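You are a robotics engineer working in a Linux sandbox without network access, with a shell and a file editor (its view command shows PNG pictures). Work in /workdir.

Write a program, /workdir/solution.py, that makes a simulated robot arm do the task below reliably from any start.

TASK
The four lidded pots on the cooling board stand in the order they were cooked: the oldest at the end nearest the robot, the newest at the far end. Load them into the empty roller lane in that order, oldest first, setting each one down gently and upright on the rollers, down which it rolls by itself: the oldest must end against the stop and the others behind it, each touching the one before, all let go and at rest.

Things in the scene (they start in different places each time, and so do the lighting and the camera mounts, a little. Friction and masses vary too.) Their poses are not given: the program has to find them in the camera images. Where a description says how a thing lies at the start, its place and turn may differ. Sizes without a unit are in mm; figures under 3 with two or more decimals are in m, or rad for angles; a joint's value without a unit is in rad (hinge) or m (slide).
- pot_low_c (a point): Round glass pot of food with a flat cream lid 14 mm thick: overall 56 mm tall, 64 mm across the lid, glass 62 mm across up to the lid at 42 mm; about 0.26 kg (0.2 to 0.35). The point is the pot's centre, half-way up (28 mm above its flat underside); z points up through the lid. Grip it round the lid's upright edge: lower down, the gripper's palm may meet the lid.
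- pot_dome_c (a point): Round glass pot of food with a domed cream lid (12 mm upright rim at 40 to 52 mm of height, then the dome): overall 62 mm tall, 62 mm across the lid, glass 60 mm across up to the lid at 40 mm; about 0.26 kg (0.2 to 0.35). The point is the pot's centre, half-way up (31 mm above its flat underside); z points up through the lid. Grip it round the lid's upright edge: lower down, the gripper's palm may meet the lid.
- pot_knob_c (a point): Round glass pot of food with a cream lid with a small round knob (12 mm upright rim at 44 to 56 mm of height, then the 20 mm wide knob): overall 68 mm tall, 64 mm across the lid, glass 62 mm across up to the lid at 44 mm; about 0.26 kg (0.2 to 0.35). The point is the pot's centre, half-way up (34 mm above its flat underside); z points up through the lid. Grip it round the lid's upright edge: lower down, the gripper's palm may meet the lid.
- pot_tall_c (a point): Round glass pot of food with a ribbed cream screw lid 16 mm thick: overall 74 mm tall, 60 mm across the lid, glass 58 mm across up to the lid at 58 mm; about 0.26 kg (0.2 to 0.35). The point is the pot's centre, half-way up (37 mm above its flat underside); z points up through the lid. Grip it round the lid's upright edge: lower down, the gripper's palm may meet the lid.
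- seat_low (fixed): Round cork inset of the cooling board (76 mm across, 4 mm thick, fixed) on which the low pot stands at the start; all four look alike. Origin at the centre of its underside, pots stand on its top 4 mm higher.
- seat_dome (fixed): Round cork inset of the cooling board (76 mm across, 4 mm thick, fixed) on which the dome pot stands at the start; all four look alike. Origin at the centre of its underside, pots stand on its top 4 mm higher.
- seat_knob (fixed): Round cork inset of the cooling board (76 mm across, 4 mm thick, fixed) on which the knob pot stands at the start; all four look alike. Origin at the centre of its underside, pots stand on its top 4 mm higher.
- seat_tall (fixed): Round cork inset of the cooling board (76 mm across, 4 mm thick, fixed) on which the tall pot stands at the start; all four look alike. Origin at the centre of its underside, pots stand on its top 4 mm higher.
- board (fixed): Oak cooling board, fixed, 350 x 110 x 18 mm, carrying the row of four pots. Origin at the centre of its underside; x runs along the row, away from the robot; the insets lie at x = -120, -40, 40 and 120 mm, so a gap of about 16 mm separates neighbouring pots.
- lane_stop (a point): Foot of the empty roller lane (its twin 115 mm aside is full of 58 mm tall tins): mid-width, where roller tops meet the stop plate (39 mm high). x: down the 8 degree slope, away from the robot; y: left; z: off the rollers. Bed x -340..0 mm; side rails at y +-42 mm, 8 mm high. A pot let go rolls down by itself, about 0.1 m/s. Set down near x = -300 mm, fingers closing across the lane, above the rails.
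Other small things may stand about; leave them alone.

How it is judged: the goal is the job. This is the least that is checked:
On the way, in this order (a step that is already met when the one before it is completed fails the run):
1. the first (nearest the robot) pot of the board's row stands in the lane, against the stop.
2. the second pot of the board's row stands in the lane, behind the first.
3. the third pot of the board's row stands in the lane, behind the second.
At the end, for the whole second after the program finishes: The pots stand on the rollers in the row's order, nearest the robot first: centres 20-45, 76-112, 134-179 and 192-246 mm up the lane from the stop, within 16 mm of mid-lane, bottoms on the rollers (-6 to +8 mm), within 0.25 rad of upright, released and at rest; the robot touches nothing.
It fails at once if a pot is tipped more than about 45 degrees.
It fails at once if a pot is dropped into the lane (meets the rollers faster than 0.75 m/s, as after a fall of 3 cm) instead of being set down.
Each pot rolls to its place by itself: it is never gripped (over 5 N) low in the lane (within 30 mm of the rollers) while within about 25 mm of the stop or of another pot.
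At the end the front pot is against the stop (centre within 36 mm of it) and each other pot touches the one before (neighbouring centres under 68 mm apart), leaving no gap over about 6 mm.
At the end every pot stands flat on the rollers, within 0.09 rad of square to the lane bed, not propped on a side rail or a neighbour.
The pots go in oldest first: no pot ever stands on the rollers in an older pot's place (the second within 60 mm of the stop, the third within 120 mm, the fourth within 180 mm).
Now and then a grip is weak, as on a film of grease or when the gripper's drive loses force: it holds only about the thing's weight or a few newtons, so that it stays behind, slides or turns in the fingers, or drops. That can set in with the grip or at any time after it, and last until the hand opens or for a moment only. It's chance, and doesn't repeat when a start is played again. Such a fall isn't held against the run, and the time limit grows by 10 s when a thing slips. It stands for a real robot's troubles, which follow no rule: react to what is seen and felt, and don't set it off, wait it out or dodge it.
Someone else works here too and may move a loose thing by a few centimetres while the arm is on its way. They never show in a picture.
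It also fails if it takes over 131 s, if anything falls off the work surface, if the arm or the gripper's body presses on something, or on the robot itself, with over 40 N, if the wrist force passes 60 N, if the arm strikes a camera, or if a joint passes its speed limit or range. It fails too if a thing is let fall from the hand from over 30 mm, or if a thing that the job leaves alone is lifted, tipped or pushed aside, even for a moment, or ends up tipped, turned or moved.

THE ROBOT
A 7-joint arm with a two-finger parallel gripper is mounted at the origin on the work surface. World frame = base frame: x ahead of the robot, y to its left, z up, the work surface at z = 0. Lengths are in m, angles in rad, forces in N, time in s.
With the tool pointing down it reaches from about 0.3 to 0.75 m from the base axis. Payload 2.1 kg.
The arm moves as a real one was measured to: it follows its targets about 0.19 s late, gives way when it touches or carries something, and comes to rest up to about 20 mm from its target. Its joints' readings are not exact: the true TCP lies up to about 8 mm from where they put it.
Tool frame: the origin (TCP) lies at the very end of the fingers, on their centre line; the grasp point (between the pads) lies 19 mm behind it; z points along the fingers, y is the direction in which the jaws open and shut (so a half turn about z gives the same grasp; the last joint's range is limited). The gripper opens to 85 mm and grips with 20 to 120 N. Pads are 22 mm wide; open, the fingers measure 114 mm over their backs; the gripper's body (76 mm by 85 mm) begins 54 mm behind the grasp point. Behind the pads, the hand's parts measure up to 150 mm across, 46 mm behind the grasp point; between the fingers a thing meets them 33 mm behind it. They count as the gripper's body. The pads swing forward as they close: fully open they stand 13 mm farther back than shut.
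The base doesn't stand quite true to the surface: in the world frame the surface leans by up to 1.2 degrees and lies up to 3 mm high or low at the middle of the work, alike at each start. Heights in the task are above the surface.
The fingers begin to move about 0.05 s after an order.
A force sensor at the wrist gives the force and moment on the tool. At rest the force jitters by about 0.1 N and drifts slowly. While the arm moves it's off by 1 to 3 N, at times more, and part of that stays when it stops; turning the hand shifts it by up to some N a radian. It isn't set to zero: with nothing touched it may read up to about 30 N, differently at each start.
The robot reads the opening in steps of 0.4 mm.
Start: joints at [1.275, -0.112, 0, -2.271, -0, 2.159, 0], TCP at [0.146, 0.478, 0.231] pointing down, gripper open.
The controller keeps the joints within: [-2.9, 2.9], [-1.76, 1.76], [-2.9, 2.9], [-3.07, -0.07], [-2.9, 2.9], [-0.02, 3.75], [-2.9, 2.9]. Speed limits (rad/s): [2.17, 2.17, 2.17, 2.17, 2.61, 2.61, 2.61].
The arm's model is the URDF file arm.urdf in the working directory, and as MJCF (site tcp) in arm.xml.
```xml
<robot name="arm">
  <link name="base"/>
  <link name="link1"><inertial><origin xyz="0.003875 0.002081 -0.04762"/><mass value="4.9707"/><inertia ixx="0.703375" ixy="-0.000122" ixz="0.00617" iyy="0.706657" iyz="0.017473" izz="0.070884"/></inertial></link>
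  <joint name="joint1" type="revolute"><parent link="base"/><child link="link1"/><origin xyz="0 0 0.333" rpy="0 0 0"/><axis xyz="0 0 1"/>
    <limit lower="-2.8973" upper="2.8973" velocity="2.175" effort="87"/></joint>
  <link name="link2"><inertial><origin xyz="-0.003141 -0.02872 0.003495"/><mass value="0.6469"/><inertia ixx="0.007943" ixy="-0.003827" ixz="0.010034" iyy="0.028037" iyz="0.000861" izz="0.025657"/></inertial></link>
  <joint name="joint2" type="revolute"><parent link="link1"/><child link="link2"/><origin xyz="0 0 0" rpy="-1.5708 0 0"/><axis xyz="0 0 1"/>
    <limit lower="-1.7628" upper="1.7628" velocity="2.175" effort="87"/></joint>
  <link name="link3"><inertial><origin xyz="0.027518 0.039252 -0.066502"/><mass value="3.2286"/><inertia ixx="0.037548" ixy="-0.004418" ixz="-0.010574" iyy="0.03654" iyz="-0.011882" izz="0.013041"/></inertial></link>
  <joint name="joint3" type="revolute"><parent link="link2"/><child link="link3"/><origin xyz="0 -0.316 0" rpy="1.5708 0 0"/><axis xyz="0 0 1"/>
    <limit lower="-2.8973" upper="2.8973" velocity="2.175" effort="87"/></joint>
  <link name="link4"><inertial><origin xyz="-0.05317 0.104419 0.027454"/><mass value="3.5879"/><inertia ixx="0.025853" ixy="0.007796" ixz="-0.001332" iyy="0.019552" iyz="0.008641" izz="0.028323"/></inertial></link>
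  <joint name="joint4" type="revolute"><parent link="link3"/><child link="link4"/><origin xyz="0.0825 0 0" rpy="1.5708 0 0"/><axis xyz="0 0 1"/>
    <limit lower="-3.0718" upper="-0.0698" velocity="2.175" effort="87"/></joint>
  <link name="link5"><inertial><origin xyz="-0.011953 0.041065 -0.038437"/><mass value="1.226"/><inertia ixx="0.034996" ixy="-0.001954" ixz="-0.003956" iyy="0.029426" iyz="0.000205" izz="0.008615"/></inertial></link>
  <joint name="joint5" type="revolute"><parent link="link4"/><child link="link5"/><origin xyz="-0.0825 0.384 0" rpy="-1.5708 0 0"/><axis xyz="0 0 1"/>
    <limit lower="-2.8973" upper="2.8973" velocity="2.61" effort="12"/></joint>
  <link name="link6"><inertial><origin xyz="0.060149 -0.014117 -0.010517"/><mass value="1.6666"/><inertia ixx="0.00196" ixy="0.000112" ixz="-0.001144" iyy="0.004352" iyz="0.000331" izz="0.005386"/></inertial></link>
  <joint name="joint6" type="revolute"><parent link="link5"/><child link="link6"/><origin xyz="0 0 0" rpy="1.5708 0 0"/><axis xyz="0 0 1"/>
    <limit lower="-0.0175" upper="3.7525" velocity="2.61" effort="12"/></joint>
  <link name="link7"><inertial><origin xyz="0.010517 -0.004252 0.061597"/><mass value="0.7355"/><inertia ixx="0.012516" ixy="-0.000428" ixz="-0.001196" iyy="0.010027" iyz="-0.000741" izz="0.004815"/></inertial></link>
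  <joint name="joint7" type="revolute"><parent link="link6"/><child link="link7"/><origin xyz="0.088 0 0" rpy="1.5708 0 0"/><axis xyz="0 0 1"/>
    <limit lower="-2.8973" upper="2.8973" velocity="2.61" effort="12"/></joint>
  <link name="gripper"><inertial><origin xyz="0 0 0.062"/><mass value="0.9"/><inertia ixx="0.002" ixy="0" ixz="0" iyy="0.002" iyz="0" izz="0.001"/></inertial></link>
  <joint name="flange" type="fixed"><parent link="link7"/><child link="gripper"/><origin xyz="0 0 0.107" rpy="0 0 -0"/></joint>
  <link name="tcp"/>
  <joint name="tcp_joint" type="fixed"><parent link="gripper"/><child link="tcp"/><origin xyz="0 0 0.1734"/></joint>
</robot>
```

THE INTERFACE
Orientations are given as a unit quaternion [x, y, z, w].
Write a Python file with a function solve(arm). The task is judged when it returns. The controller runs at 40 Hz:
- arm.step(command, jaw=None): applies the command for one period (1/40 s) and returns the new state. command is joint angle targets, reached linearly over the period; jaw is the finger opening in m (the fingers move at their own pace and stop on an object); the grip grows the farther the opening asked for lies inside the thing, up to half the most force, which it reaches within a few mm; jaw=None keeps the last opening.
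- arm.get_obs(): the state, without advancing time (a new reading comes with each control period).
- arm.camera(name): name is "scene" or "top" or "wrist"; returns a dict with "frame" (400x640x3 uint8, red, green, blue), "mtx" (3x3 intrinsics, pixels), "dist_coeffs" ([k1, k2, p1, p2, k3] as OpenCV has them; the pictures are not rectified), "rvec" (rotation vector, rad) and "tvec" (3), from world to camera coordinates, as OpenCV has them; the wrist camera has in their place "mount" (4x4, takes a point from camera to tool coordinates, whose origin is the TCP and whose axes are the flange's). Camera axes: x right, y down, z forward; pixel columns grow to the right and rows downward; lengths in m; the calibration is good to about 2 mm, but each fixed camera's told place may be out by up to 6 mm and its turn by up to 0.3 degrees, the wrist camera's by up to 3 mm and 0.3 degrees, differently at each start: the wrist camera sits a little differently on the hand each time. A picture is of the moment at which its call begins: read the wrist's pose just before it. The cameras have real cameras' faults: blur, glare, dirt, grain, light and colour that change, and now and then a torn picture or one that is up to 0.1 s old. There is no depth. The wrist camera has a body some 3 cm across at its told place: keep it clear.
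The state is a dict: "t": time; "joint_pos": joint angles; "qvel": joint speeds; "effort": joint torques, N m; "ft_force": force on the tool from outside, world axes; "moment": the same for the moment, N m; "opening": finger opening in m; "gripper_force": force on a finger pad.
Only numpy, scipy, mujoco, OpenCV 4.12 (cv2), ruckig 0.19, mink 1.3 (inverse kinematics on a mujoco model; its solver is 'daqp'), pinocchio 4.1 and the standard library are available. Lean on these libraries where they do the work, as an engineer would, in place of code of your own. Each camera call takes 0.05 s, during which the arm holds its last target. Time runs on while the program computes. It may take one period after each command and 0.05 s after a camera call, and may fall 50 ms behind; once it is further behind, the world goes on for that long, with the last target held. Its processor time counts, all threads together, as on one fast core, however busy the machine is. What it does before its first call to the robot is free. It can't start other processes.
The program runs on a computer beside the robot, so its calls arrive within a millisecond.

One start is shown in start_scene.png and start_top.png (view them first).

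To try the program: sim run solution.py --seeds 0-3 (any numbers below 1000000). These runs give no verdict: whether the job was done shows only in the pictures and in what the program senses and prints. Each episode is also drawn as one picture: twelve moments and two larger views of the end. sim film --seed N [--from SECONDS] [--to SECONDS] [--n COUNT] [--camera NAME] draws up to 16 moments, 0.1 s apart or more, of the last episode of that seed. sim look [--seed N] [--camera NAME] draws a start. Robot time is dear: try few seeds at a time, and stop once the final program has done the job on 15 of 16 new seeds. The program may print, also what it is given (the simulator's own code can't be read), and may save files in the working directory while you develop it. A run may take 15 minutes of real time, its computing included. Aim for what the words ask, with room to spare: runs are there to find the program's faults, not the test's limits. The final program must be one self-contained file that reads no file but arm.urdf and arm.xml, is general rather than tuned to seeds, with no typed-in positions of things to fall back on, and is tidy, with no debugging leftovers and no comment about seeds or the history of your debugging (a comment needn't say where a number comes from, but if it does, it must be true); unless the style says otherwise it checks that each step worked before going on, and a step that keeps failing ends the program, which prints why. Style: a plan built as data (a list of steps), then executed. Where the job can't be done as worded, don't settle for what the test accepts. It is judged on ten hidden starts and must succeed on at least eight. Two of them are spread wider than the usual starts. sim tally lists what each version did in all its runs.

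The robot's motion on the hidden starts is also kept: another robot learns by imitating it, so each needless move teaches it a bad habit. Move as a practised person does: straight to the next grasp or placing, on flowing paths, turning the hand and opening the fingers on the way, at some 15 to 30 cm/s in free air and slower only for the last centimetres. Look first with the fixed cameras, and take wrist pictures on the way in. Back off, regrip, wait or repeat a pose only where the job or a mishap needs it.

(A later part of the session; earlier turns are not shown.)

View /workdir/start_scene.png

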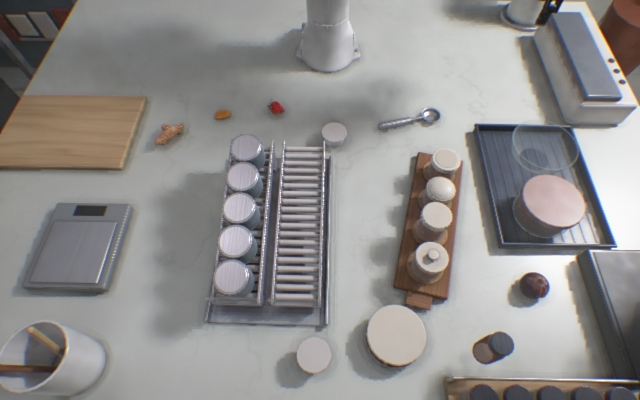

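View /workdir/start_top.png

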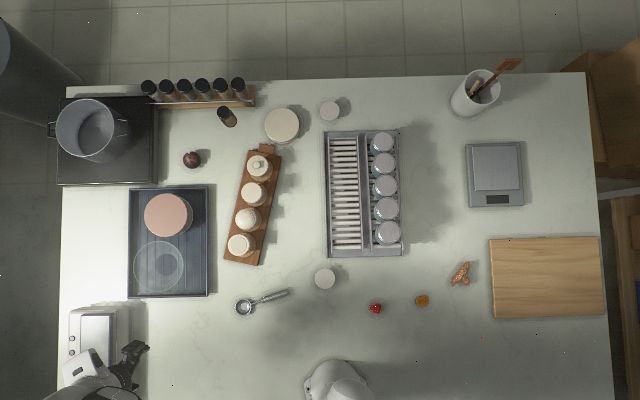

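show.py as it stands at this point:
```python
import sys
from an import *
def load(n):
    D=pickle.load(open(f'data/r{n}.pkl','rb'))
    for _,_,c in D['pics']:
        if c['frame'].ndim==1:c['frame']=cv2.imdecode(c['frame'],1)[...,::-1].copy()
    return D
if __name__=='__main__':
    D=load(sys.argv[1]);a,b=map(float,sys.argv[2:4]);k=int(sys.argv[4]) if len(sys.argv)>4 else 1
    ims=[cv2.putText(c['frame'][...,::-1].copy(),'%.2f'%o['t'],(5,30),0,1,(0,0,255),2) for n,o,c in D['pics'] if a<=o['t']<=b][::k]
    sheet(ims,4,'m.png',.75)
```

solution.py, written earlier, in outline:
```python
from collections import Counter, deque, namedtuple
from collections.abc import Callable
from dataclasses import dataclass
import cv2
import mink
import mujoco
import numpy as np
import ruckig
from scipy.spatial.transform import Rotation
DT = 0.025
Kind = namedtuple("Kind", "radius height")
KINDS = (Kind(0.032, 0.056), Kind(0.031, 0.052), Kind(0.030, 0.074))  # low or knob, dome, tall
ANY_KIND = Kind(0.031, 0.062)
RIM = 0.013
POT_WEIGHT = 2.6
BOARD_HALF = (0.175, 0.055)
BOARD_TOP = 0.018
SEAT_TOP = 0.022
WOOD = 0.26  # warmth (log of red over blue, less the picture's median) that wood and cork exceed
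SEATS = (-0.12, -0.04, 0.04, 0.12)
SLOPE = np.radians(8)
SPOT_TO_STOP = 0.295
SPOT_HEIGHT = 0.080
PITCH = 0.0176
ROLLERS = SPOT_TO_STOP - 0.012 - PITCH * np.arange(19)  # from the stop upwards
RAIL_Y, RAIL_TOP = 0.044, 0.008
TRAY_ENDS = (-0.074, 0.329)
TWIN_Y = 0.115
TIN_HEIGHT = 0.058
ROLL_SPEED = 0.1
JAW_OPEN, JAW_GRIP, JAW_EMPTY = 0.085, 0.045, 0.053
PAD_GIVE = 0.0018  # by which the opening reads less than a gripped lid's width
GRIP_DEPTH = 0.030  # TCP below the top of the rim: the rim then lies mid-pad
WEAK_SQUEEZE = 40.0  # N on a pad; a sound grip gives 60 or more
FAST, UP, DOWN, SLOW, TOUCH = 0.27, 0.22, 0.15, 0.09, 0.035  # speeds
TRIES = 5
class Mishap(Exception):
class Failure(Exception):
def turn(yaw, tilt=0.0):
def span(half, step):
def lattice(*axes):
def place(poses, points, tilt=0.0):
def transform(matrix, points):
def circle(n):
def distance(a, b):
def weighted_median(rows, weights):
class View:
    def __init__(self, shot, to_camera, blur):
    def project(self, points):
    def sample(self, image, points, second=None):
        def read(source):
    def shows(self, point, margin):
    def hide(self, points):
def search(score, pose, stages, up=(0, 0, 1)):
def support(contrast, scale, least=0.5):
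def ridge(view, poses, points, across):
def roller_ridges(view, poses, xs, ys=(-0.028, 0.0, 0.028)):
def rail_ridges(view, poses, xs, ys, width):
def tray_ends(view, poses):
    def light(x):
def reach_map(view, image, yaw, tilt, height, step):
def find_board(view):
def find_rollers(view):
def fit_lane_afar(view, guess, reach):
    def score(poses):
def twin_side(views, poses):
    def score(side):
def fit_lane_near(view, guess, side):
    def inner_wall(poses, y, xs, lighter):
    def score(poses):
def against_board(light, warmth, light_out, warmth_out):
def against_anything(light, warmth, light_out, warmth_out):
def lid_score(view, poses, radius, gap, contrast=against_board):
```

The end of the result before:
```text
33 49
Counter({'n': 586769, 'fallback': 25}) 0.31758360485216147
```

```bash
cd /workdir && md5sum solution.py; sim run solution.py --seeds 200-207 > f3.txt 2>&1; cat f3.txt | sed 's/peaks.*limit)//' | grep -vE "drawn|printed"
```

```text
e7a2f452c89112ed531f92e17860a498  solution.py
seed 200: ran (28.06 s, 0.13 s of it while the program computed)
  : {'wrist_N': 5.93, 'joint_speed': 0.43}
    All four pots are in the lane.
seed 201: ran (32.3 s, 0.15 s of it while the program computed)
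  : {'wrist_N': 8.32, 'joint_speed': 0.35}
    All four pots are in the lane.
seed 202: ran (27.93 s, 0.13 s of it while the program computed)
  : {'wrist_N': 5.13, 'joint_speed': 0.46}
    All four pots are in the lane.
seed 203: ran (27.02 s, 0.14 s of it while the program computed)
  : {'wrist_N': 5.15, 'joint_speed': 0.39}
    All four pots are in the lane.
seed 204: ran (31.37 s, 0.12 s of it while the program computed)
  : {'wrist_N': 18.72, 'joint_speed': 0.37}
    3.5 s, pot 1: the grip is weak
    11.7 s, pot 2: the grip is weak
    All four pots are in the lane.
seed 205: ran (30.72 s, 0.12 s of it while the program computed)
  : {'wrist_N': 6.74, 'joint_speed': 0.33}
    All four pots are in the lane.
seed 206: ran (28.07 s, 0.12 s of it while the program computed)
  : {'wrist_N': 5.77, 'joint_speed': 0.38}
    All four pots are in the lane.
seed 207: ran (16.56 s, 0.13 s of it while the program computed)
  : {'wrist_N': 6.79, 'joint_speed': 0.29}
    Stopped: pot 1 has not rolled to its place
8 run
```

```bash
cd /workdir && ls pics/film_*_207.png pics/film_*_204.png; cp pics/film_*_207.png a.png; sim film --seed 204 --from 11.4 --to 13.6 --n 12 --camera wrist
```

View /workdir/a.png

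```text
pics/film_87_204.png
pics/film_87_207.png
picture: /workdir/pics/part_4_204.png
```

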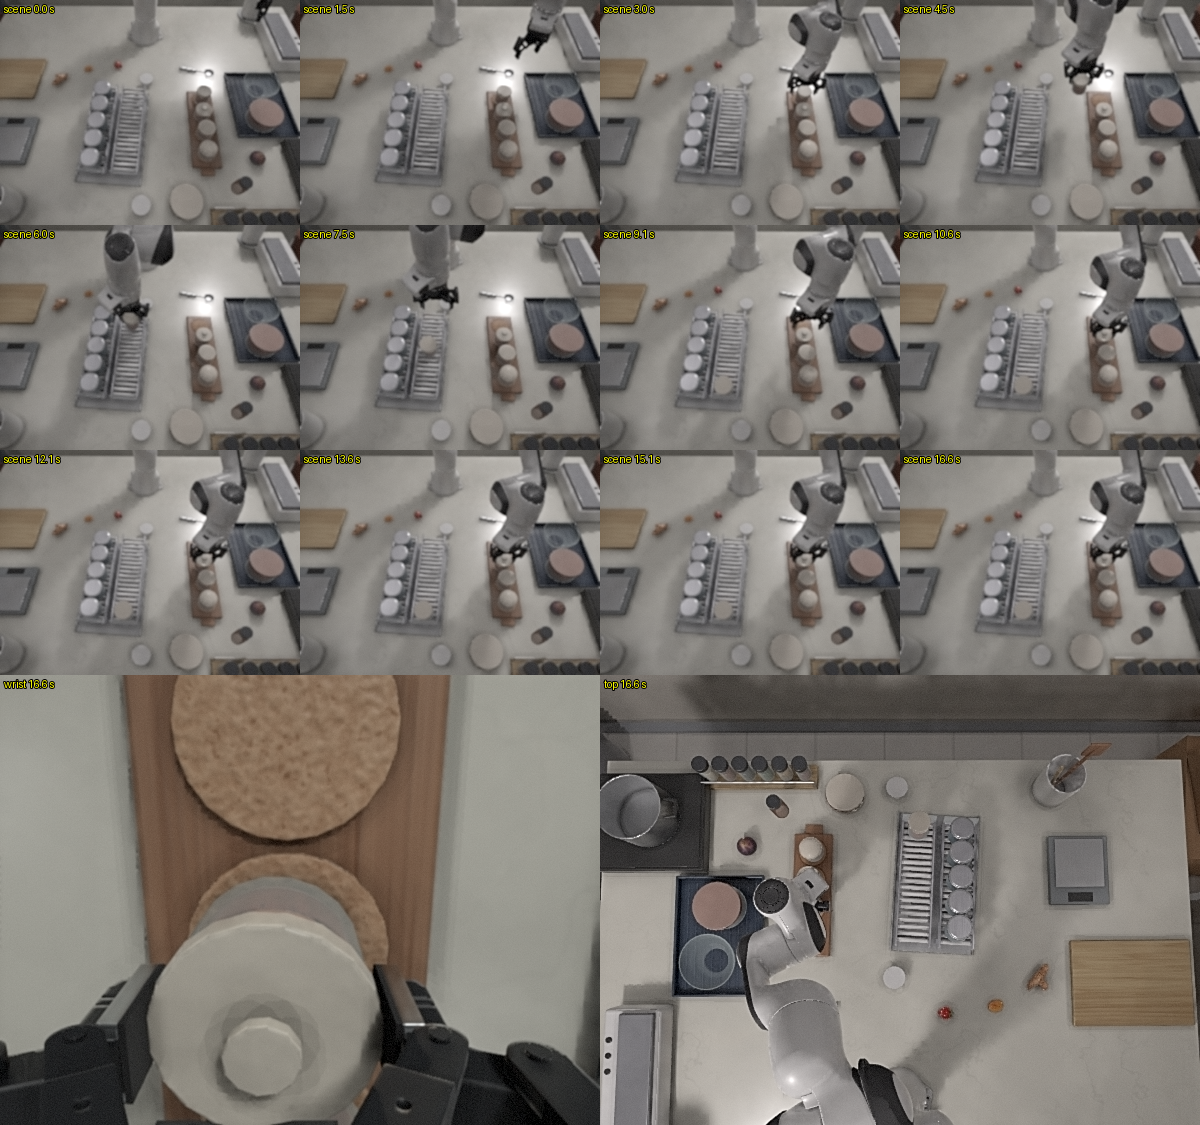

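```bash
cd /workdir && sim run dev.py --seeds 207 > o.txt; grep -E "data/|Stop|All" o.txt; ls -t data/r*.pkl | wc -l; cat an.py | head -60; ls *.py
```

View /workdir/pics/part_4_204.png

```text
    Stopped: pot 1 has not rolled to its place
    data/r68481553.pkl
35
import pickle,numpy as np,cv2,mujoco
np.set_printoptions(precision=4,suppress=True,linewidth=200)
m=mujoco.MjModel.from_xml_path('arm.xml');d=mujoco.MjData(m)
def fk(q):
    d.qpos[:]=q;mujoco.mj_kinematics(m,d);T=np.eye(4);T[:3,3]=d.site_xpos[0];T[:3,:3]=d.site_xmat[0].reshape(3,3);return T
def sheet(ims,n,f,sc=1):
    ims=[cv2.resize(i,None,fx=sc,fy=sc,interpolation=cv2.INTER_AREA) for i in ims]
    while len(ims)%n: ims.append(ims[0]*0)
    cv2.imwrite(f,np.vstack([np.hstack(ims[i:i+n]) for i in range(0,len(ims),n)]))
if __name__=='__main__':
    D=pickle.load(open('data/v0.pkl','rb'))
    sheet([c['frame'][...,::-1] for o,c in D['pics']],3,'m.png')
    for o,q,x in D['log'][::5]: print('%.3f'%o['t'],np.array(x[:3]),(fk(o['joint_pos'])[:3,3]-x[:3])*1e3,(o['joint_pos']-q)*1e3,o['ft_force'].round(1),round(o['opening'],4))
an.py
bak_v5.py
cap.py
dbg_dev.py
dbg_solution.py
dev.py
devtail.py
e.py
ed.py
ends.py
ev.py
fake.py
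inj.py
lane0.py
lg.py
mkinj.py
off.py
off2.py
off3.py
per.py
pk.py
rect.py
sd.py
show.py
solution.py
survey.py
sysid.py
sysid2.py
sysid3.py
t1.py
t2.py
t3.py
t4.py
t5.py
t6.py
t7.py
wt.py
wt2.py
wt3.py
```

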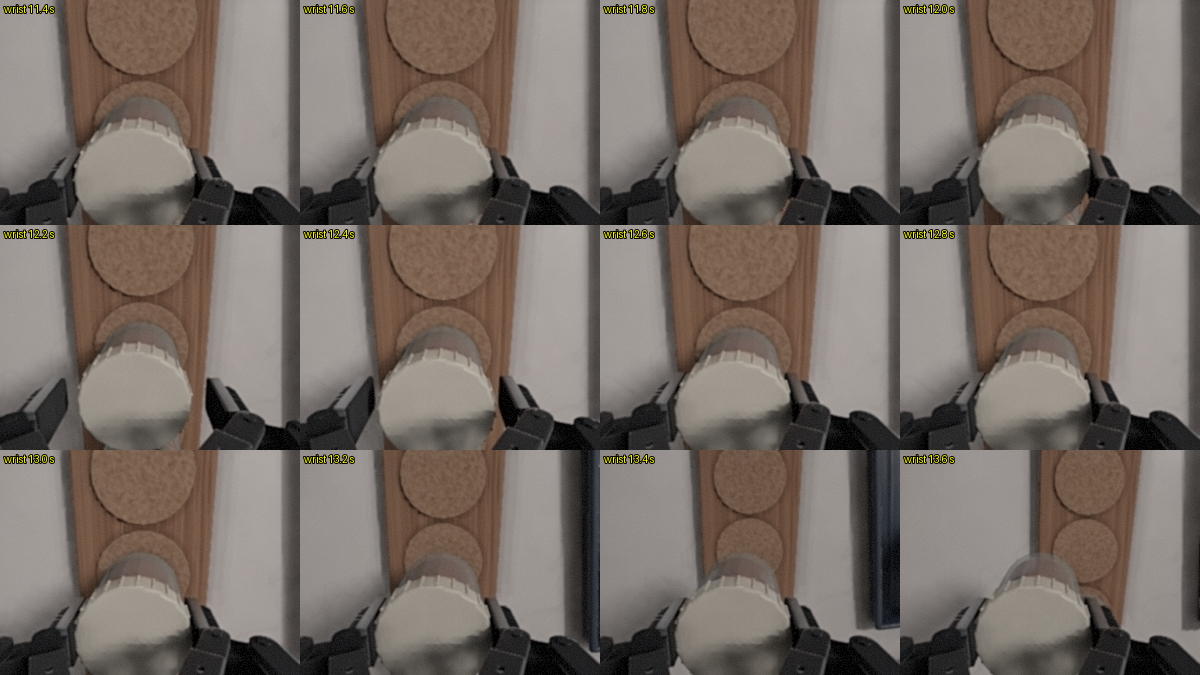

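```bash
cd /workdir && cat > ar.py <<'E'
from show import *
import solution as S,glob,re
class Fake:
    def __init__(s,pics):s.p={n:[c for m,o,c in pics if m==n] for n in('top','scene')}
    def camera(s,n):return s.p[n].pop(0)
    def get_obs(s):return {'t':0}
def setup(D):
    r=S.Robot.__new__(S.Robot);r.arm=Fake(D['pics']);j=S.Job(r);j.survey(None);return j
def kinds(D):
    "times at which pots were let go over the lane, with their kind"
    out=[];L=D['log']
    for a,b in zip(L,L[1:]):
        if a[2]<.05 and b[2]>.08 and fk(a[0]['joint_pos'])[2,3]>.085 and a[0]['opening']>.055 and abs(fk(a[0]['joint_pos'])[2,2])<.995:
            out.append((a[0]['t'],min(S.KINDS,key=lambda k:abs(2*k.radius-S.PAD_GIVE-a[0]['opening']))))
    return out
if __name__=='__main__':
    D=load(68481553);j=setup(D);K=kinds(D);print(K,j.lane_in_scene,j.lane_afar)
    pot=j.pots[0];pot.kind=K[0][1];lane=j.lane_in_scene
    for k in range(3):
        fr=j.robot.arm.p['scene'][0]['frame'];view=j.robot.look('scene');x=j.place_in_lane(pot)
        under=S.ROLLERS[np.abs(S.ROLLERS-x+.015)<pot.kind.radius]
        print(S.bare_rollers(view,lane,under),[round(float(S.lane_lid_score(view,lane,[xx],pot.kind)),2) for xx in np.arange(x+.02,-.02,-.01)])
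        print(S.roller_ridges(view,lane,S.ROLLERS,S.span(.01,.0025)).reshape(19,-1).mean(1).round(2))
    im=cv2.resize(fr[...,::-1],None,fx=4,fy=4,interpolation=cv2.INTER_CUBIC)
    for u,v in zip(*view.project(S.place(lane,S.lattice(S.ROLLERS,[0],[-.004]),S.SLOPE))):cv2.circle(im,(int(u*4+1.5),int(v*4+1.5)),2,(0,0,255),-1)
    for u,v in zip(*view.project(S.place(lane,S.circle(24)*.03+[x,0,pot.kind.height],S.SLOPE))):cv2.circle(im,(int(u*4+1.5),int(v*4+1.5)),2,(0,255,0),-1)
    cv2.imwrite('m.png',im[500:1400,600:1500])
E
python ar.py
```

View /workdir/m.png

```text
[(6.5833, Kind(radius=0.03, height=0.074))] [ 0.4946 -0.0463  0.08   -0.0698] [ 0.4928 -0.0462  0.08   -0.0637]
0 [0.15, 0.2, 0.39, 0.52, 0.59, 0.79, 0.75, 0.33, 0.46, 0.49, 0.24, 0.47, 0.4, 0.37, 0.54, 0.42, 0.37, 0.48, 0.41, 0.33, 0.42, 0.41, 0.33, 0.6, 0.44, 0.33, 0.34, 0.26, 0.3, 0.14, 0.19]
[-0.14 -0.09 -0.09 -0.   -0.    0.02  0.34  0.79  0.77  0.87  0.81  0.77  0.71  0.64  0.23 -0.05 -0.1  -0.14 -0.21]
0 [0.14, 0.22, 0.39, 0.51, 0.59, 0.8, 0.77, 0.4, 0.46, 0.49, 0.24, 0.51, 0.42, 0.41, 0.52, 0.42, 0.39, 0.53, 0.41, 0.34, 0.38, 0.41, 0.4, 0.58, 0.41, 0.34, 0.33, 0.29, 0.36, 0.17, 0.24]
[-0.11 -0.1  -0.11 -0.02 -0.02  0.02  0.35  0.78  0.77  0.86  0.8   0.77  0.71  0.64  0.24 -0.04 -0.09 -0.15 -0.21]
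0 [0.14, 0.2, 0.41, 0.51, 0.63, 0.72, 0.77, 0.39, 0.48, 0.51, 0.26, 0.47, 0.45, 0.41, 0.56, 0.47, 0.37, 0.51, 0.41, 0.35, 0.4, 0.39, 0.35, 0.54, 0.47, 0.34, 0.36, 0.18, 0.34, 0.13, 0.2]
[-0.14 -0.09 -0.09 -0.01 -0.    0.02  0.34  0.79  0.77  0.87  0.8   0.77  0.71  0.64  0.23 -0.05 -0.1  -0.14 -0.2 ]
```

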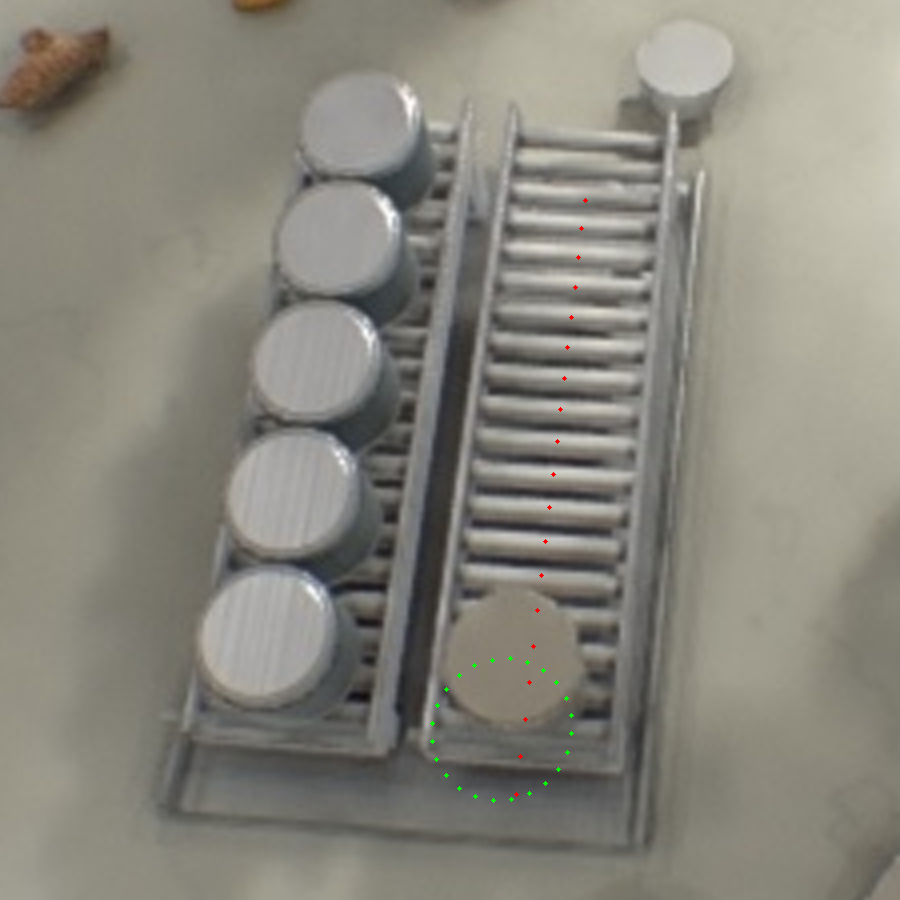

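```bash
cd /workdir && cat off.py | head -30; cat > ro.py <<'E'
from ar import *
import os
def starts():
    seen=set()
    for f in sorted(glob.glob('data/r*.pkl'))+sorted(glob.glob('data/f*.pkl')):
        D=pickle.load(open(f,'rb'))
        P=D['pics'] if isinstance(D,dict) and 'pics' in D else None
        yield f,D
for f,D in starts():
    print(f,type(D),list(D)[:5] if isinstance(D,dict) else len(D))
E
python ro.py | awk '{print $1,$4,$5,$6}' | column -c 200
```

```text
import pickle,time,numpy as np,solution as S
np.set_printoptions(precision=4,suppress=True,linewidth=200)
for s in range(24):
    d=pickle.load(open(f'data/f{s}.pkl','rb'))
    class A:
        i=0
        def get_obs(a):return d['obs']
        def camera(a,n):a.i+=1;return d[n][a.i%3]
    j=S.Job(S.Robot(A()));t=time.process_time();j.survey(None);t=time.process_time()-t
    print(s,j.lane,j.lane_in_scene-j.lane,j.twin,j.pots[0].lid,round(t,2))
bash: column: command not found
```

```bash
cd /workdir && cat > ro.py <<'E'
from ar import *
def starts():
    for s in range(24):
        d=pickle.load(open(f'data/f{s}.pkl','rb'));yield f'f{s}',[(n,None,d[n][i]) for n in('top','scene') for i in range(3)]
    for f in sorted(glob.glob('data/r*.pkl')):
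        n=f[6:-4]
        D=load(n)
        if sum(p[0]=='top' for p in D['pics'])>=3 and int(n)>58000000:yield n,D['pics']
def views(P):
    r=S.Robot.__new__(S.Robot);r.arm=Fake(P);return r.look('top',3),r.look('scene',3)
if __name__=='__main__':
  for name,P in starts():
    V=views(P);j=setup({'pics':P})
    print(name)
    for v,nm in zip(V,'TS'):
        p,sc=S.fit_lane_afar(v,j.lane_afar,.009)
        poses=p+np.arange(-3,4)[:,None]*np.r_[S.turn(p[3],S.SLOPE)[:2,0],0,0]*S.PITCH
        ro=[];te=[]
        for q in poses:
            q,_=S.search(lambda ps:S.support(S.roller_ridges(v,ps,S.ROLLERS),.25),q,(((.004,.001),None,None,None),))
            ro.append(_);te.append(float(S.tray_ends(v,q)))
        print('  ',nm,round(sc,2),np.round(ro,2),np.round(te,2))
E
python ro.py
```

```text
f0
   T 1.44 [0.69 0.8  0.84 0.86 0.81 0.74 0.7 ] [-0.1  -0.2   1.52  0.98 -0.68 -1.01 -0.92]
   S 1.25 [0.42 0.5  0.59 0.72 0.78 0.75 0.71] [-0.8   1.62  1.   -0.04 -0.8  -0.03  0.67]
f1
   T 1.26 [0.74 0.8  0.87 0.96 0.94 0.85 0.79] [-1.38 -0.98  0.77  1.79 -0.21  1.04  0.87]
   S 1.65 [0.62 0.7  0.79 0.9  0.9  0.85 0.73] [-1.33 -1.97 -0.21  1.83  1.13  1.04 -0.91]
f2
   T 1.35 [0.74 0.8  0.87 0.96 0.91 0.82 0.77] [-0.94 -1.    0.82  1.9  -0.86  1.    0.95]
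   S 1.14 [0.34 0.49 0.58 0.71 0.81 0.82 0.67] [-0.84 -1.51 -0.26 -0.07  0.64  1.04  0.98]
f3
   T 1.49 [0.57 0.63 0.72 0.82 0.85 0.79 0.75] [-0.97 -0.96  0.18  1.94  0.79  0.92 -0.78]
   S 1.58 [0.49 0.6  0.69 0.77 0.84 0.84 0.76] [-0.53 -0.95  1.51  1.68  0.59 -0.98 -1.03]
f4
   T 1.73 [0.68 0.75 0.85 0.91 0.89 0.8  0.76] [-1.   -0.8   0.44  1.95  0.89 -0.87 -0.99]
   S 1.42 [0.43 0.49 0.59 0.63 0.75 0.81 0.74] [ 1.06 -0.47  0.24  1.71  1.08 -0.76 -0.79]
f5
   T 1.61 [0.64 0.7  0.79 0.86 0.87 0.81 0.76] [-0.93 -0.85  0.45  1.92  0.56  0.97  0.17]
   S 1.42 [0.42 0.63 0.71 0.77 0.85 0.85 0.77] [-0.85 -0.46  0.29  0.7   1.04  0.1  -0.93]
f6
   T 1.27 [0.55 0.59 0.68 0.72 0.79 0.77 0.73] [-0.92 -0.86 -0.06  1.94  0.31  0.94  0.77]
   S 1.11 [0.31 0.39 0.46 0.54 0.67 0.72 0.73] [-0.16 -0.18 -0.02  0.49  1.39  0.87 -0.92]
f7
   T 1.62 [0.64 0.7  0.79 0.82 0.85 0.78 0.73] [-0.95  0.15  0.06  1.85  0.41  0.7  -0.82]
   S 1.51 [0.44 0.55 0.64 0.69 0.8  0.81 0.74] [ 0.15 -0.77  0.93  1.31  1.21 -0.51 -0.92]
f8
   T 1.68 [0.62 0.69 0.8  0.89 0.9  0.83 0.78] [-0.95 -0.92 -0.31  1.96  0.56  0.5  -0.96]
   S 1.56 [0.37 0.53 0.62 0.7  0.8  0.82 0.75] [-0.49 -0.97  0.72  1.42  1.22 -0.56 -0.99]
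f9
   T 1.73 [0.67 0.73 0.82 0.91 0.9  0.82 0.77] [-0.86 -0.66  0.92  1.75  0.29 -0.08 -0.97]
   S 1.45 [0.49 0.65 0.73 0.8  0.85 0.84 0.75] [-0.24 -0.43  0.57  1.71  0.67 -0.47 -0.7 ]
f10
   T 1.59 [0.7  0.75 0.83 0.88 0.89 0.83 0.78] [-0.97 -0.93  0.5   1.92  0.17  0.99  0.9 ]
   S 1.5 [0.34 0.57 0.65 0.75 0.85 0.84 0.78] [-1.03 -1.21  0.24  0.82  1.26  0.64 -0.97]
f11
   T 1.46 [0.6  0.66 0.77 0.84 0.84 0.78 0.74] [-1.03 -0.78  0.21  1.89  0.39  0.31 -0.98]
   S 1.4 [0.44 0.55 0.64 0.69 0.78 0.82 0.74] [ 0.99 -0.51  1.28  1.59  0.23 -0.88 -0.83]
f12
   T 1.44 [0.73 0.79 0.87 0.94 0.89 0.81 0.75] [-0.99 -0.89  0.98  1.76 -0.76  0.96  1.  ]
   S 1.44 [0.5  0.69 0.78 0.87 0.87 0.84 0.75] [-0.85 -1.58  0.33  1.45  1.03  0.81 -0.23]
f13
   T 1.39 [0.6  0.67 0.76 0.84 0.83 0.77 0.74] [-0.98 -0.84  0.81  1.74  0.17  1.02  0.87]
   S 1.38 [0.28 0.53 0.61 0.7  0.77 0.77 0.73] [-1.08 -0.48  0.24  0.54  1.15  1.03 -0.68]
f14
   T 1.55 [0.65 0.73 0.84 0.94 0.92 0.84 0.79] [-0.94 -0.98  0.1   1.89  0.63 -1.06 -1.01]
   S 1.17 [0.56 0.67 0.76 0.85 0.87 0.83 0.74] [ 0.97 -0.94  1.54  0.79 -0.51 -0.9  -0.19]
f15
   T 1.47 [0.73 0.79 0.87 0.96 0.92 0.82 0.77] [-0.95 -1.12  0.93  1.77  0.08  0.95  0.29]
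   S 1.43 [0.56 0.68 0.8  0.89 0.9  0.85 0.76] [-0.76 -1.42  0.94  1.51  0.95  0.68 -0.78]
f16
   T 1.48 [0.7  0.75 0.85 0.93 0.92 0.83 0.78] [-0.86 -1.    0.41  1.87  0.11  0.94 -0.5 ]
   S 1.59 [0.66 0.76 0.84 0.93 0.92 0.85 0.75] [-0.69 -1.87  1.5   1.97  1.15  0.57 -0.99]
f17
   T 1.63 [0.71 0.78 0.86 0.94 0.94 0.86 0.8 ] [-1.02 -0.99 -0.18  1.91  0.38  0.87 -0.98]
   S 1.56 [0.38 0.47 0.54 0.63 0.69 0.79 0.79] [ 0.74  0.96 -1.03  1.95  0.85 -0.42 -1.01]
f18
   T 1.53 [0.71 0.79 0.86 0.94 0.91 0.82 0.77] [-0.89 -0.59  1.33  1.92 -0.32  0.94  0.97]
   S 1.1 [0.53 0.66 0.73 0.81 0.89 0.85 0.75] [-0.81  0.   -0.02  0.62  0.93  0.77  0.71]
f19
   T 1.45 [0.56 0.61 0.71 0.81 0.85 0.79 0.75] [-1.38 -1.12 -0.13  1.92  0.25  0.73 -1.  ]
   S 1.42 [0.42 0.53 0.63 0.7  0.8  0.82 0.75] [ 0.78 -1.15  1.96  0.97 -0.63 -1.04 -0.99]
f20
   T 1.64 [0.59 0.66 0.75 0.82 0.89 0.83 0.79] [-0.96 -0.97 -0.24  1.94  0.45  0.87 -0.98]
   S 1.43 [0.39 0.45 0.52 0.6  0.7  0.74 0.7 ] [ 1.   -0.93  1.8   1.51 -0.61 -1.   -0.93]
f21
   T 1.69 [0.74 0.8  0.88 0.94 0.91 0.82 0.77] [-0.96 -0.91  0.62  1.94  0.54  1.    0.41]
   S 1.55 [0.46 0.56 0.67 0.79 0.81 0.79 0.74] [-1.39 -0.2  -0.04  1.29  1.09  0.13 -1.02]
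f22
   T 1.14 [0.72 0.79 0.87 0.91 0.87 0.81 0.76] [-0.79 -0.12  1.06  0.49  0.96 -1.02 -1.  ]
   S 1.57 [0.48 0.6  0.69 0.82 0.84 0.81 0.75] [-1.08  1.2   0.41  1.19 -0.45 -0.83 -0.92]
f23
   T 1.45 [0.64 0.73 0.8  0.87 0.9  0.83 0.78] [-0.96 -0.89 -0.37  1.92  0.73  0.79 -0.99]
   S 1.51 [0.45 0.57 0.66 0.72 0.82 0.82 0.74] [ 0.71 -0.85  1.71  1.69  0.55 -0.6  -0.68]
58045716
   T 1.49 [0.69 0.75 0.84 0.94 0.93 0.83 0.79] [-0.86 -1.07  0.4   1.89  0.14  0.97 -0.62]
   S 1.59 [0.66 0.76 0.84 0.92 0.91 0.85 0.75] [-0.67 -1.87  1.5   1.97  1.14  0.55 -0.99]
58045792
   T 1.55 [0.65 0.73 0.84 0.94 0.92 0.84 0.79] [-1.04 -1.04  0.07  1.89  0.62 -1.08 -0.99]
   S 1.18 [0.57 0.68 0.77 0.86 0.87 0.83 0.74] [ 0.93 -1.01  1.49  0.75 -0.73 -0.85 -0.08]
58045994
   T 1.48 [0.73 0.79 0.87 0.96 0.92 0.83 0.77] [-0.9  -1.18  0.9   1.8   0.06  0.96  0.25]
   S 1.42 [0.56 0.68 0.79 0.89 0.89 0.85 0.76] [-0.77 -1.4   0.97  1.5   0.98  0.68 -0.78]
58192720
   T 1.52 [0.71 0.79 0.86 0.94 0.91 0.82 0.77] [-0.88 -0.61  1.33  1.92 -0.32  0.95  0.98]
   S 1.1 [0.53 0.65 0.72 0.8  0.88 0.84 0.75] [-0.8   0.02 -0.01  0.67  0.93  0.81  0.63]
58476729
   T 1.68 [0.74 0.8  0.88 0.95 0.91 0.82 0.77] [-0.96 -0.92  0.58  1.94  0.54  0.99  0.39]
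   S 1.55 [0.46 0.56 0.66 0.78 0.81 0.79 0.74] [-1.42 -0.21 -0.06  1.28  1.08  0.12 -1.03]
58540026
   T 1.44 [0.55 0.6  0.71 0.8  0.85 0.79 0.74] [-1.38 -1.12  0.04  1.94  0.55  0.94 -0.87]
   S 1.42 [0.42 0.53 0.62 0.69 0.8  0.82 0.75] [ 0.77 -1.14  1.96  0.99 -0.61 -1.05 -1.01]
58578998
   T 1.64 [0.59 0.65 0.75 0.82 0.88 0.83 0.79] [-0.95 -0.97 -0.28  1.94  0.42  0.87 -0.96]
   S 1.43 [0.39 0.45 0.52 0.59 0.69 0.73 0.7 ] [ 1.01 -0.92  1.74  1.52 -0.65 -0.99 -0.93]
62241218
   T 1.63 [0.71 0.77 0.85 0.93 0.94 0.86 0.8 ] [-1.01 -0.98 -0.18  1.91  0.45  0.87 -0.96]
   S 1.55 [0.37 0.47 0.54 0.63 0.69 0.79 0.79] [ 0.73  0.93 -1.01  1.95  0.87 -0.39 -1.01]
62244118
   T 1.68 [0.73 0.79 0.87 0.92 0.92 0.83 0.78] [-1.1  -1.27 -0.04  1.95  0.39  0.93 -0.9 ]
   S 1.61 [0.39 0.55 0.65 0.74 0.83 0.82 0.74] [-1.05 -1.02  0.35  1.35  1.2  -0.24 -0.83]
62244455
   T 1.13 [0.72 0.79 0.87 0.91 0.87 0.82 0.76] [-0.78 -0.13  1.05  0.5   0.96 -1.02 -1.01]
   S 1.57 [0.48 0.59 0.69 0.81 0.83 0.8  0.74] [-1.08  1.18  0.43  1.2  -0.44 -0.83 -0.92]
62244623
   T 1.44 [0.64 0.73 0.8  0.87 0.9  0.83 0.78] [-0.96 -0.9  -0.35  1.91  0.72  0.79 -0.99]
   S 1.5 [0.44 0.56 0.66 0.72 0.81 0.82 0.74] [ 0.69 -0.84  1.7   1.71  0.55 -0.6  -0.69]
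68481553
   T 1.11 [0.69 0.76 0.8  0.77 0.74 0.7  0.66] [-0.37  0.5   0.6   0.85 -1.01 -0.98 -1.01]
   S 0.89 [0.29 0.36 0.49 0.56 0.64 0.66 0.65] [ 0.88  0.27  1.6  -0.03 -0.89 -0.85 -0.7 ]
```

```bash
cd /workdir && cat > ro2.py <<'E'
from ro import *
ims=[]
for name,P in starts():
    if name[0]!='f' and name!='68481553':continue
    if name not in('f0','f1','f2','f6','f14','f18','f22','f19','f4','68481553'):continue
    V=views(P);j=setup({'pics':P})
    for v in V:
        xs,ys=np.arange(-.1,.36,.001),np.arange(-.05,.05,.001)
        im=v.sample(v.light,S.place(j.lane_afar,S.lattice(xs,ys+j.twin*.115,[.058]),S.SLOPE).reshape(len(xs),len(ys),3))
        im=np.clip(np.exp(np.nan_to_num(im))-12,0,255).astype(np.uint8);im=cv2.cvtColor(im,cv2.COLOR_GRAY2BGR)
        cv2.line(im,(0,395),(100,395),(0,0,255));ims.append(cv2.putText(im,name[:4],(2,15),0,.5,(0,0,255)))
cv2.imwrite('m.png',np.hstack(ims))
E
python ro2.py
```

View /workdir/m.png

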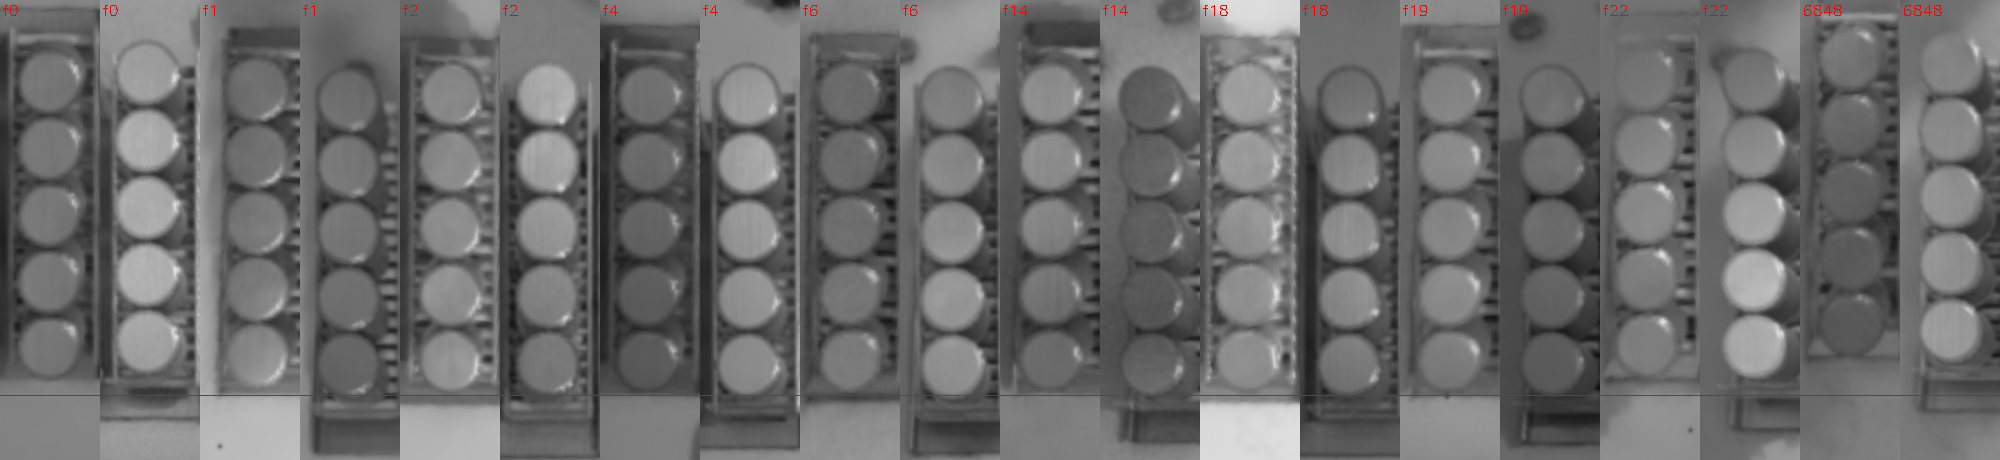

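```bash
cd /workdir && cp solution.py bak_v6.py && cat > ro3.py <<'E'
from ro import *
import collections
R=collections.defaultdict(list)
def tins(v,poses,side,x0,pitch,r,gap):
    c=S.lattice(x0-pitch*np.arange(5),[side*.115],[.058])[:,None]
    i,o=(v.sample(v.light,S.place(poses,(c+(r+g)*S.circle(12)).reshape(-1,3),S.SLOPE)) for g in(-gap,gap))
    return S.support(i-o,.15)
for name,P in starts():
    if name[0]!='f' or name in('f0','f22'):continue
    V=views(P);j=setup({'pics':P})
    for v in V:
        p,_=S.fit_lane_afar(v,j.lane_afar,.006)
        for x0 in(.258,.26,.262,.264):
          for pitch in(.066,.067,.068):
            for r in(.028,.029,.030,.031):
              for gap in(.002,.003):R[x0,pitch,r,gap].append(float(tins(v,p,j.twin,x0,pitch,r,gap)))
for k in sorted(R,key=lambda k:-np.mean(R[k]))[:8]:print(k,np.mean(R[k]).round(2),np.min(R[k]).round(2))
E
python ro3.py
```

```text
(0.26, 0.066, 0.029, 0.003) 0.8 -0.14
(0.26, 0.066, 0.03, 0.003) 0.8 -0.13
(0.262, 0.066, 0.029, 0.003) 0.79 -0.17
(0.262, 0.066, 0.03, 0.003) 0.78 -0.16
(0.262, 0.067, 0.03, 0.003) 0.78 -0.15
(0.262, 0.067, 0.029, 0.003) 0.78 -0.16
(0.264, 0.067, 0.029, 0.003) 0.77 -0.19
(0.264, 0.067, 0.03, 0.003) 0.77 -0.18
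```

```bash
cd /workdir && cat > ro4.py <<'E'
from ro import *
def tins(v,poses,side,mode):
    c=S.lattice(.262-.066*np.arange(5),[side*.115],[.058])[:,None]
    i,m,o=(v.sample(v.light,S.place(poses,(c+r*S.circle(12)).reshape(-1,3),S.SLOPE)) for r in(.021,.0265,.0325))
    return S.support(m-o,.15) if mode==0 else S.support(np.abs(m-o)-np.abs(m-i),.15)
for name,P in starts():
    if name[0]!='f' and name!='68481553':continue
    V=views(P);j=setup({'pics':P});print(name)
    for v,nm in zip(V,'TS'):
        p,_=S.fit_lane_afar(v,j.lane_afar,.006)
        poses=p+np.arange(-4,5)[:,None]*np.r_[S.turn(p[3],S.SLOPE)[:2,0],0,0]*S.PITCH
        f=lambda side,mode:np.array([S.search(lambda ps:tins(v,ps,side,mode),q,(((.004,.002),(.002,.002),None,None),))[1] for q in poses])
        print('  ',nm,f(j.twin,0).round(1),f(-j.twin,0).max().round(1),f(j.twin,1).round(1),f(-j.twin,1).max().round(1))
E
python ro4.py
```

```text
f0
   T [0.1 0.3 0.3 1.  0.2 0.3 0.5 0.6 0.2] 0.0 [0.2 0.2 0.2 0.9 0.1 0.3 0.3 0.4 0.2] 0.0
   S [0.1 0.1 0.1 1.  0.2 0.1 0.  0.8 0.2] 0.1 [0.  0.2 0.1 0.9 0.  0.2 0.1 0.7 0. ] 0.1
f1
   T [0.7 0.  0.1 0.2 0.9 0.  0.1 0.5 0.4] 0.1 [ 0.7 -0.   0.2  0.1  0.8  0.1  0.1  0.4  0.1] 0.1
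   S [0.7 0.1 0.1 0.1 1.  0.1 0.2 0.1 0.7] 0.1 [0.7 0.  0.2 0.  0.9 0.1 0.2 0.1 0.6] 0.1
f2
   T [0.7 0.1 0.1 0.2 1.  0.1 0.1 0.3 0.7] 0.1 [0.7 0.1 0.2 0.1 0.9 0.  0.1 0.2 0.4] 0.1
   S [0.7 0.1 0.3 0.2 0.9 0.1 0.4 0.2 0.8] 0.1 [0.7 0.1 0.2 0.1 0.9 0.1 0.3 0.1 0.8] 0.1
f3
   T [0.8 0.  0.2 0.1 1.  0.  0.1 0.5 0.6] 0.1 [0.7 0.1 0.2 0.2 0.9 0.1 0.1 0.2 0.3] 0.1
   S [ 0.7  0.   0.  -0.1  0.9 -0.  -0.  -0.1  0.6] 0.1 [0.7 0.  0.2 0.  0.9 0.1 0.1 0.  0.4] 0.1
f4
   T [0.8 0.  0.2 0.2 0.9 0.1 0.3 0.5 0.5] 0.1 [0.7 0.1 0.2 0.1 0.8 0.1 0.2 0.3 0.3] 0.1
   S [0.8 0.1 0.1 0.1 1.  0.1 0.1 0.  0.8] 0.2 [0.7 0.1 0.1 0.1 0.9 0.1 0.2 0.1 0.8] 0.1
f5
   T [0.8 0.1 0.2 0.3 0.9 0.1 0.3 0.4 0.7] 0.1 [0.6 0.2 0.2 0.2 0.7 0.1 0.1 0.2 0.5] 0.0
   S [0.7 0.1 0.1 0.1 0.9 0.2 0.2 0.1 0.8] 0.2 [0.6 0.1 0.1 0.2 0.9 0.2 0.2 0.1 0.7] 0.1
f6
   T [0.8 0.  0.2 0.2 0.9 0.1 0.2 0.5 0.6] 0.1 [0.7 0.1 0.2 0.1 0.9 0.1 0.2 0.3 0.4] 0.1
   S [ 0.8  0.   0.2  0.   0.9  0.   0.2 -0.   0.7] 0.1 [ 0.7 -0.   0.2  0.   0.9  0.   0.3  0.1  0.7] 0.0
f7
   T [0.8 0.1 0.2 0.2 1.  0.1 0.2 0.4 0.8] 0.1 [0.7 0.2 0.2 0.1 0.9 0.1 0.2 0.3 0.5] 0.1
   S [ 0.8  0.1  0.1  0.   1.   0.1  0.  -0.   0.8] 0.1 [ 0.7  0.   0.2  0.1  0.9  0.1  0.2 -0.   0.8] 0.1
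f8
   T [ 0.8 -0.1  0.  -0.   0.9  0.  -0.   0.4  0.4] 0.1 [ 0.7 -0.   0.1  0.1  0.8  0.1  0.1  0.1  0.2] 0.1
   S [ 0.8 -0.   0.1 -0.1  1.  -0.   0.  -0.1  0.5] 0.1 [ 0.8 -0.   0.1  0.   0.9  0.1  0.1  0.   0.4] 0.1
f9
   T [0.7 0.1 0.2 0.1 0.9 0.  0.2 0.4 0.6] 0.1 [0.6 0.1 0.1 0.1 0.7 0.1 0.1 0.1 0.4] 0.1
   S [0.8 0.1 0.2 0.  1.  0.2 0.1 0.  0.8] 0.1 [ 0.6 -0.   0.1  0.1  0.9  0.1  0.2  0.1  0.7] 0.1
f10
   T [0.8 0.  0.1 0.1 1.  0.  0.1 0.5 0.7] 0.1 [0.7 0.  0.2 0.2 0.9 0.1 0.1 0.2 0.4] 0.1
   S [ 0.8  0.   0.1 -0.   1.   0.   0.1 -0.1  0.7] 0.1 [ 0.7 -0.   0.2  0.   1.   0.1  0.2  0.1  0.8] 0.1
f11
   T [0.6 0.1 0.2 0.2 0.8 0.1 0.2 0.4 0.6] 0.0 [0.5 0.2 0.1 0.1 0.7 0.  0.2 0.2 0.4] 0.0
   S [0.8 0.2 0.1 0.1 0.9 0.2 0.  0.  0.7] 0.2 [ 0.7 -0.   0.2  0.1  0.8  0.   0.2  0.1  0.7] 0.1
f12
   T [0.7 0.1 0.2 0.1 0.9 0.1 0.2 0.3 0.6] 0.2 [0.6 0.1 0.2 0.2 0.8 0.  0.2 0.3 0.5] 0.1
   S [0.8 0.1 0.2 0.1 1.  0.1 0.2 0.1 0.8] 0.1 [ 0.7 -0.   0.2  0.1  0.9  0.   0.2  0.1  0.8] 0.1
f13
   T [ 0.7  0.1  0.   0.1  0.9  0.  -0.   0.5  0.5] 0.1 [0.7 0.1 0.2 0.1 0.8 0.1 0.2 0.2 0.3] 0.1
   S [0.8 0.  0.1 0.  1.  0.1 0.1 0.  0.6] 0.1 [ 0.7 -0.   0.1  0.   0.9  0.   0.   0.1  0.5] 0.1
f14
   T [ 0.7 -0.1  0.1  0.1  0.9 -0.1  0.1  0.6  0.5] 0.1 [0.8 0.1 0.2 0.1 0.8 0.1 0.1 0.3 0.3] 0.1
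   S [ 0.5  0.  -0.1 -0.1  0.6  0.  -0.1 -0.1  0.2] 0.1 [0.5 0.  0.1 0.1 0.5 0.1 0.1 0.  0.3] 0.1
f15
   T [0.6 0.1 0.1 0.1 0.9 0.1 0.1 0.4 0.6] 0.2 [ 0.6  0.1  0.2  0.1  0.7 -0.   0.2  0.2  0.4] 0.1
   S [0.6 0.1 0.2 0.  0.9 0.1 0.3 0.1 0.7] 0.1 [0.6 0.1 0.1 0.2 0.8 0.1 0.2 0.1 0.7] 0.1
f16
   T [0.7 0.1 0.2 0.1 1.  0.1 0.2 0.4 0.8] 0.1 [ 0.7  0.2  0.2  0.2  0.9 -0.   0.2  0.3  0.6] 0.1
   S [0.6 0.  0.2 0.1 0.8 0.1 0.2 0.2 0.6] 0.1 [0.5 0.1 0.2 0.1 0.7 0.1 0.2 0.1 0.6] 0.1
f17
   T [ 0.8 -0.   0.2  0.1  0.9  0.1  0.1  0.3  0.6] 0.1 [0.7 0.1 0.2 0.1 0.8 0.1 0.1 0.1 0.4] 0.1
   S [-0.   0.8  0.1  0.2 -0.1  1.  -0.   0.1 -0.1] 0.1 [-0.   0.7  0.   0.1 -0.   0.9  0.1  0.1 -0. ] 0.1
f18
   T [0.7 0.1 0.1 0.2 0.9 0.1 0.1 0.4 0.4] 0.0 [0.6 0.2 0.2 0.2 0.7 0.1 0.1 0.2 0.3] 0.0
   S [0.7 0.1 0.2 0.  1.  0.1 0.2 0.  0.8] 0.1 [ 0.6 -0.   0.1  0.1  0.8  0.2  0.2  0.1  0.8] 0.0
f19
   T [0.8 0.  0.2 0.2 0.9 0.1 0.2 0.5 0.5] 0.1 [0.7 0.1 0.2 0.2 0.8 0.  0.2 0.3 0.4] 0.1
   S [ 0.7  0.   0.1 -0.1  0.9 -0.   0.1 -0.   0.7] 0.1 [ 0.7 -0.   0.1  0.   0.9  0.1  0.1  0.1  0.6] 0.1
f20
   T [ 0.8 -0.1  0.2  0.1  0.9  0.   0.1  0.4  0.6] 0.1 [0.6 0.1 0.2 0.1 0.8 0.1 0.1 0.2 0.3] 0.1
   S [ 0.7 -0.1  0.  -0.1  0.9 -0.  -0.  -0.1  0.6] 0.1 [0.6 0.  0.  0.1 0.8 0.1 0.1 0.1 0.4] 0.1
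f21
   T [ 0.8 -0.1  0.1  0.1  1.   0.   0.   0.6  0.5] 0.1 [ 0.7 -0.   0.2  0.1  0.9  0.2  0.1  0.2  0.3] 0.1
   S [ 0.   0.1 -0.   1.   0.   0.1 -0.   0.7 -0. ] 0.1 [0.  0.1 0.  0.9 0.1 0.1 0.1 0.6 0.1] 0.1
f22
   T [0.  0.2 0.1 0.8 0.1 0.2 0.4 0.6 0.1] 0.0 [0.2 0.2 0.  0.7 0.2 0.2 0.3 0.4 0.1] 0.0
   S [0.1 0.1 0.1 0.9 0.1 0.2 0.  0.7 0.1] 0.2 [0.  0.1 0.1 0.9 0.1 0.1 0.1 0.7 0.1] 0.1
f23
   T [0.8 0.  0.2 0.2 0.9 0.2 0.2 0.4 0.6] 0.2 [0.7 0.2 0.2 0.1 0.8 0.1 0.2 0.2 0.4] 0.1
   S [ 0.6  0.2  0.1  0.   1.   0.1  0.2 -0.1  0.8] 0.1 [0.7 0.  0.2 0.1 1.  0.1 0.2 0.2 0.8] 0.1
68481553
   T [0.2 0.1 0.8 0.1 0.1 0.4 0.2 0.1 0. ] 0.1 [0.1 0.  0.7 0.1 0.1 0.3 0.3 0.1 0. ] 0.0
   S [0.1 0.1 0.9 0.1 0.1 0.  0.7 0.1 0.1] 0.1 [0.2 0.1 0.8 0.1 0.1 0.1 0.7 0.1 0. ] 0.0
```

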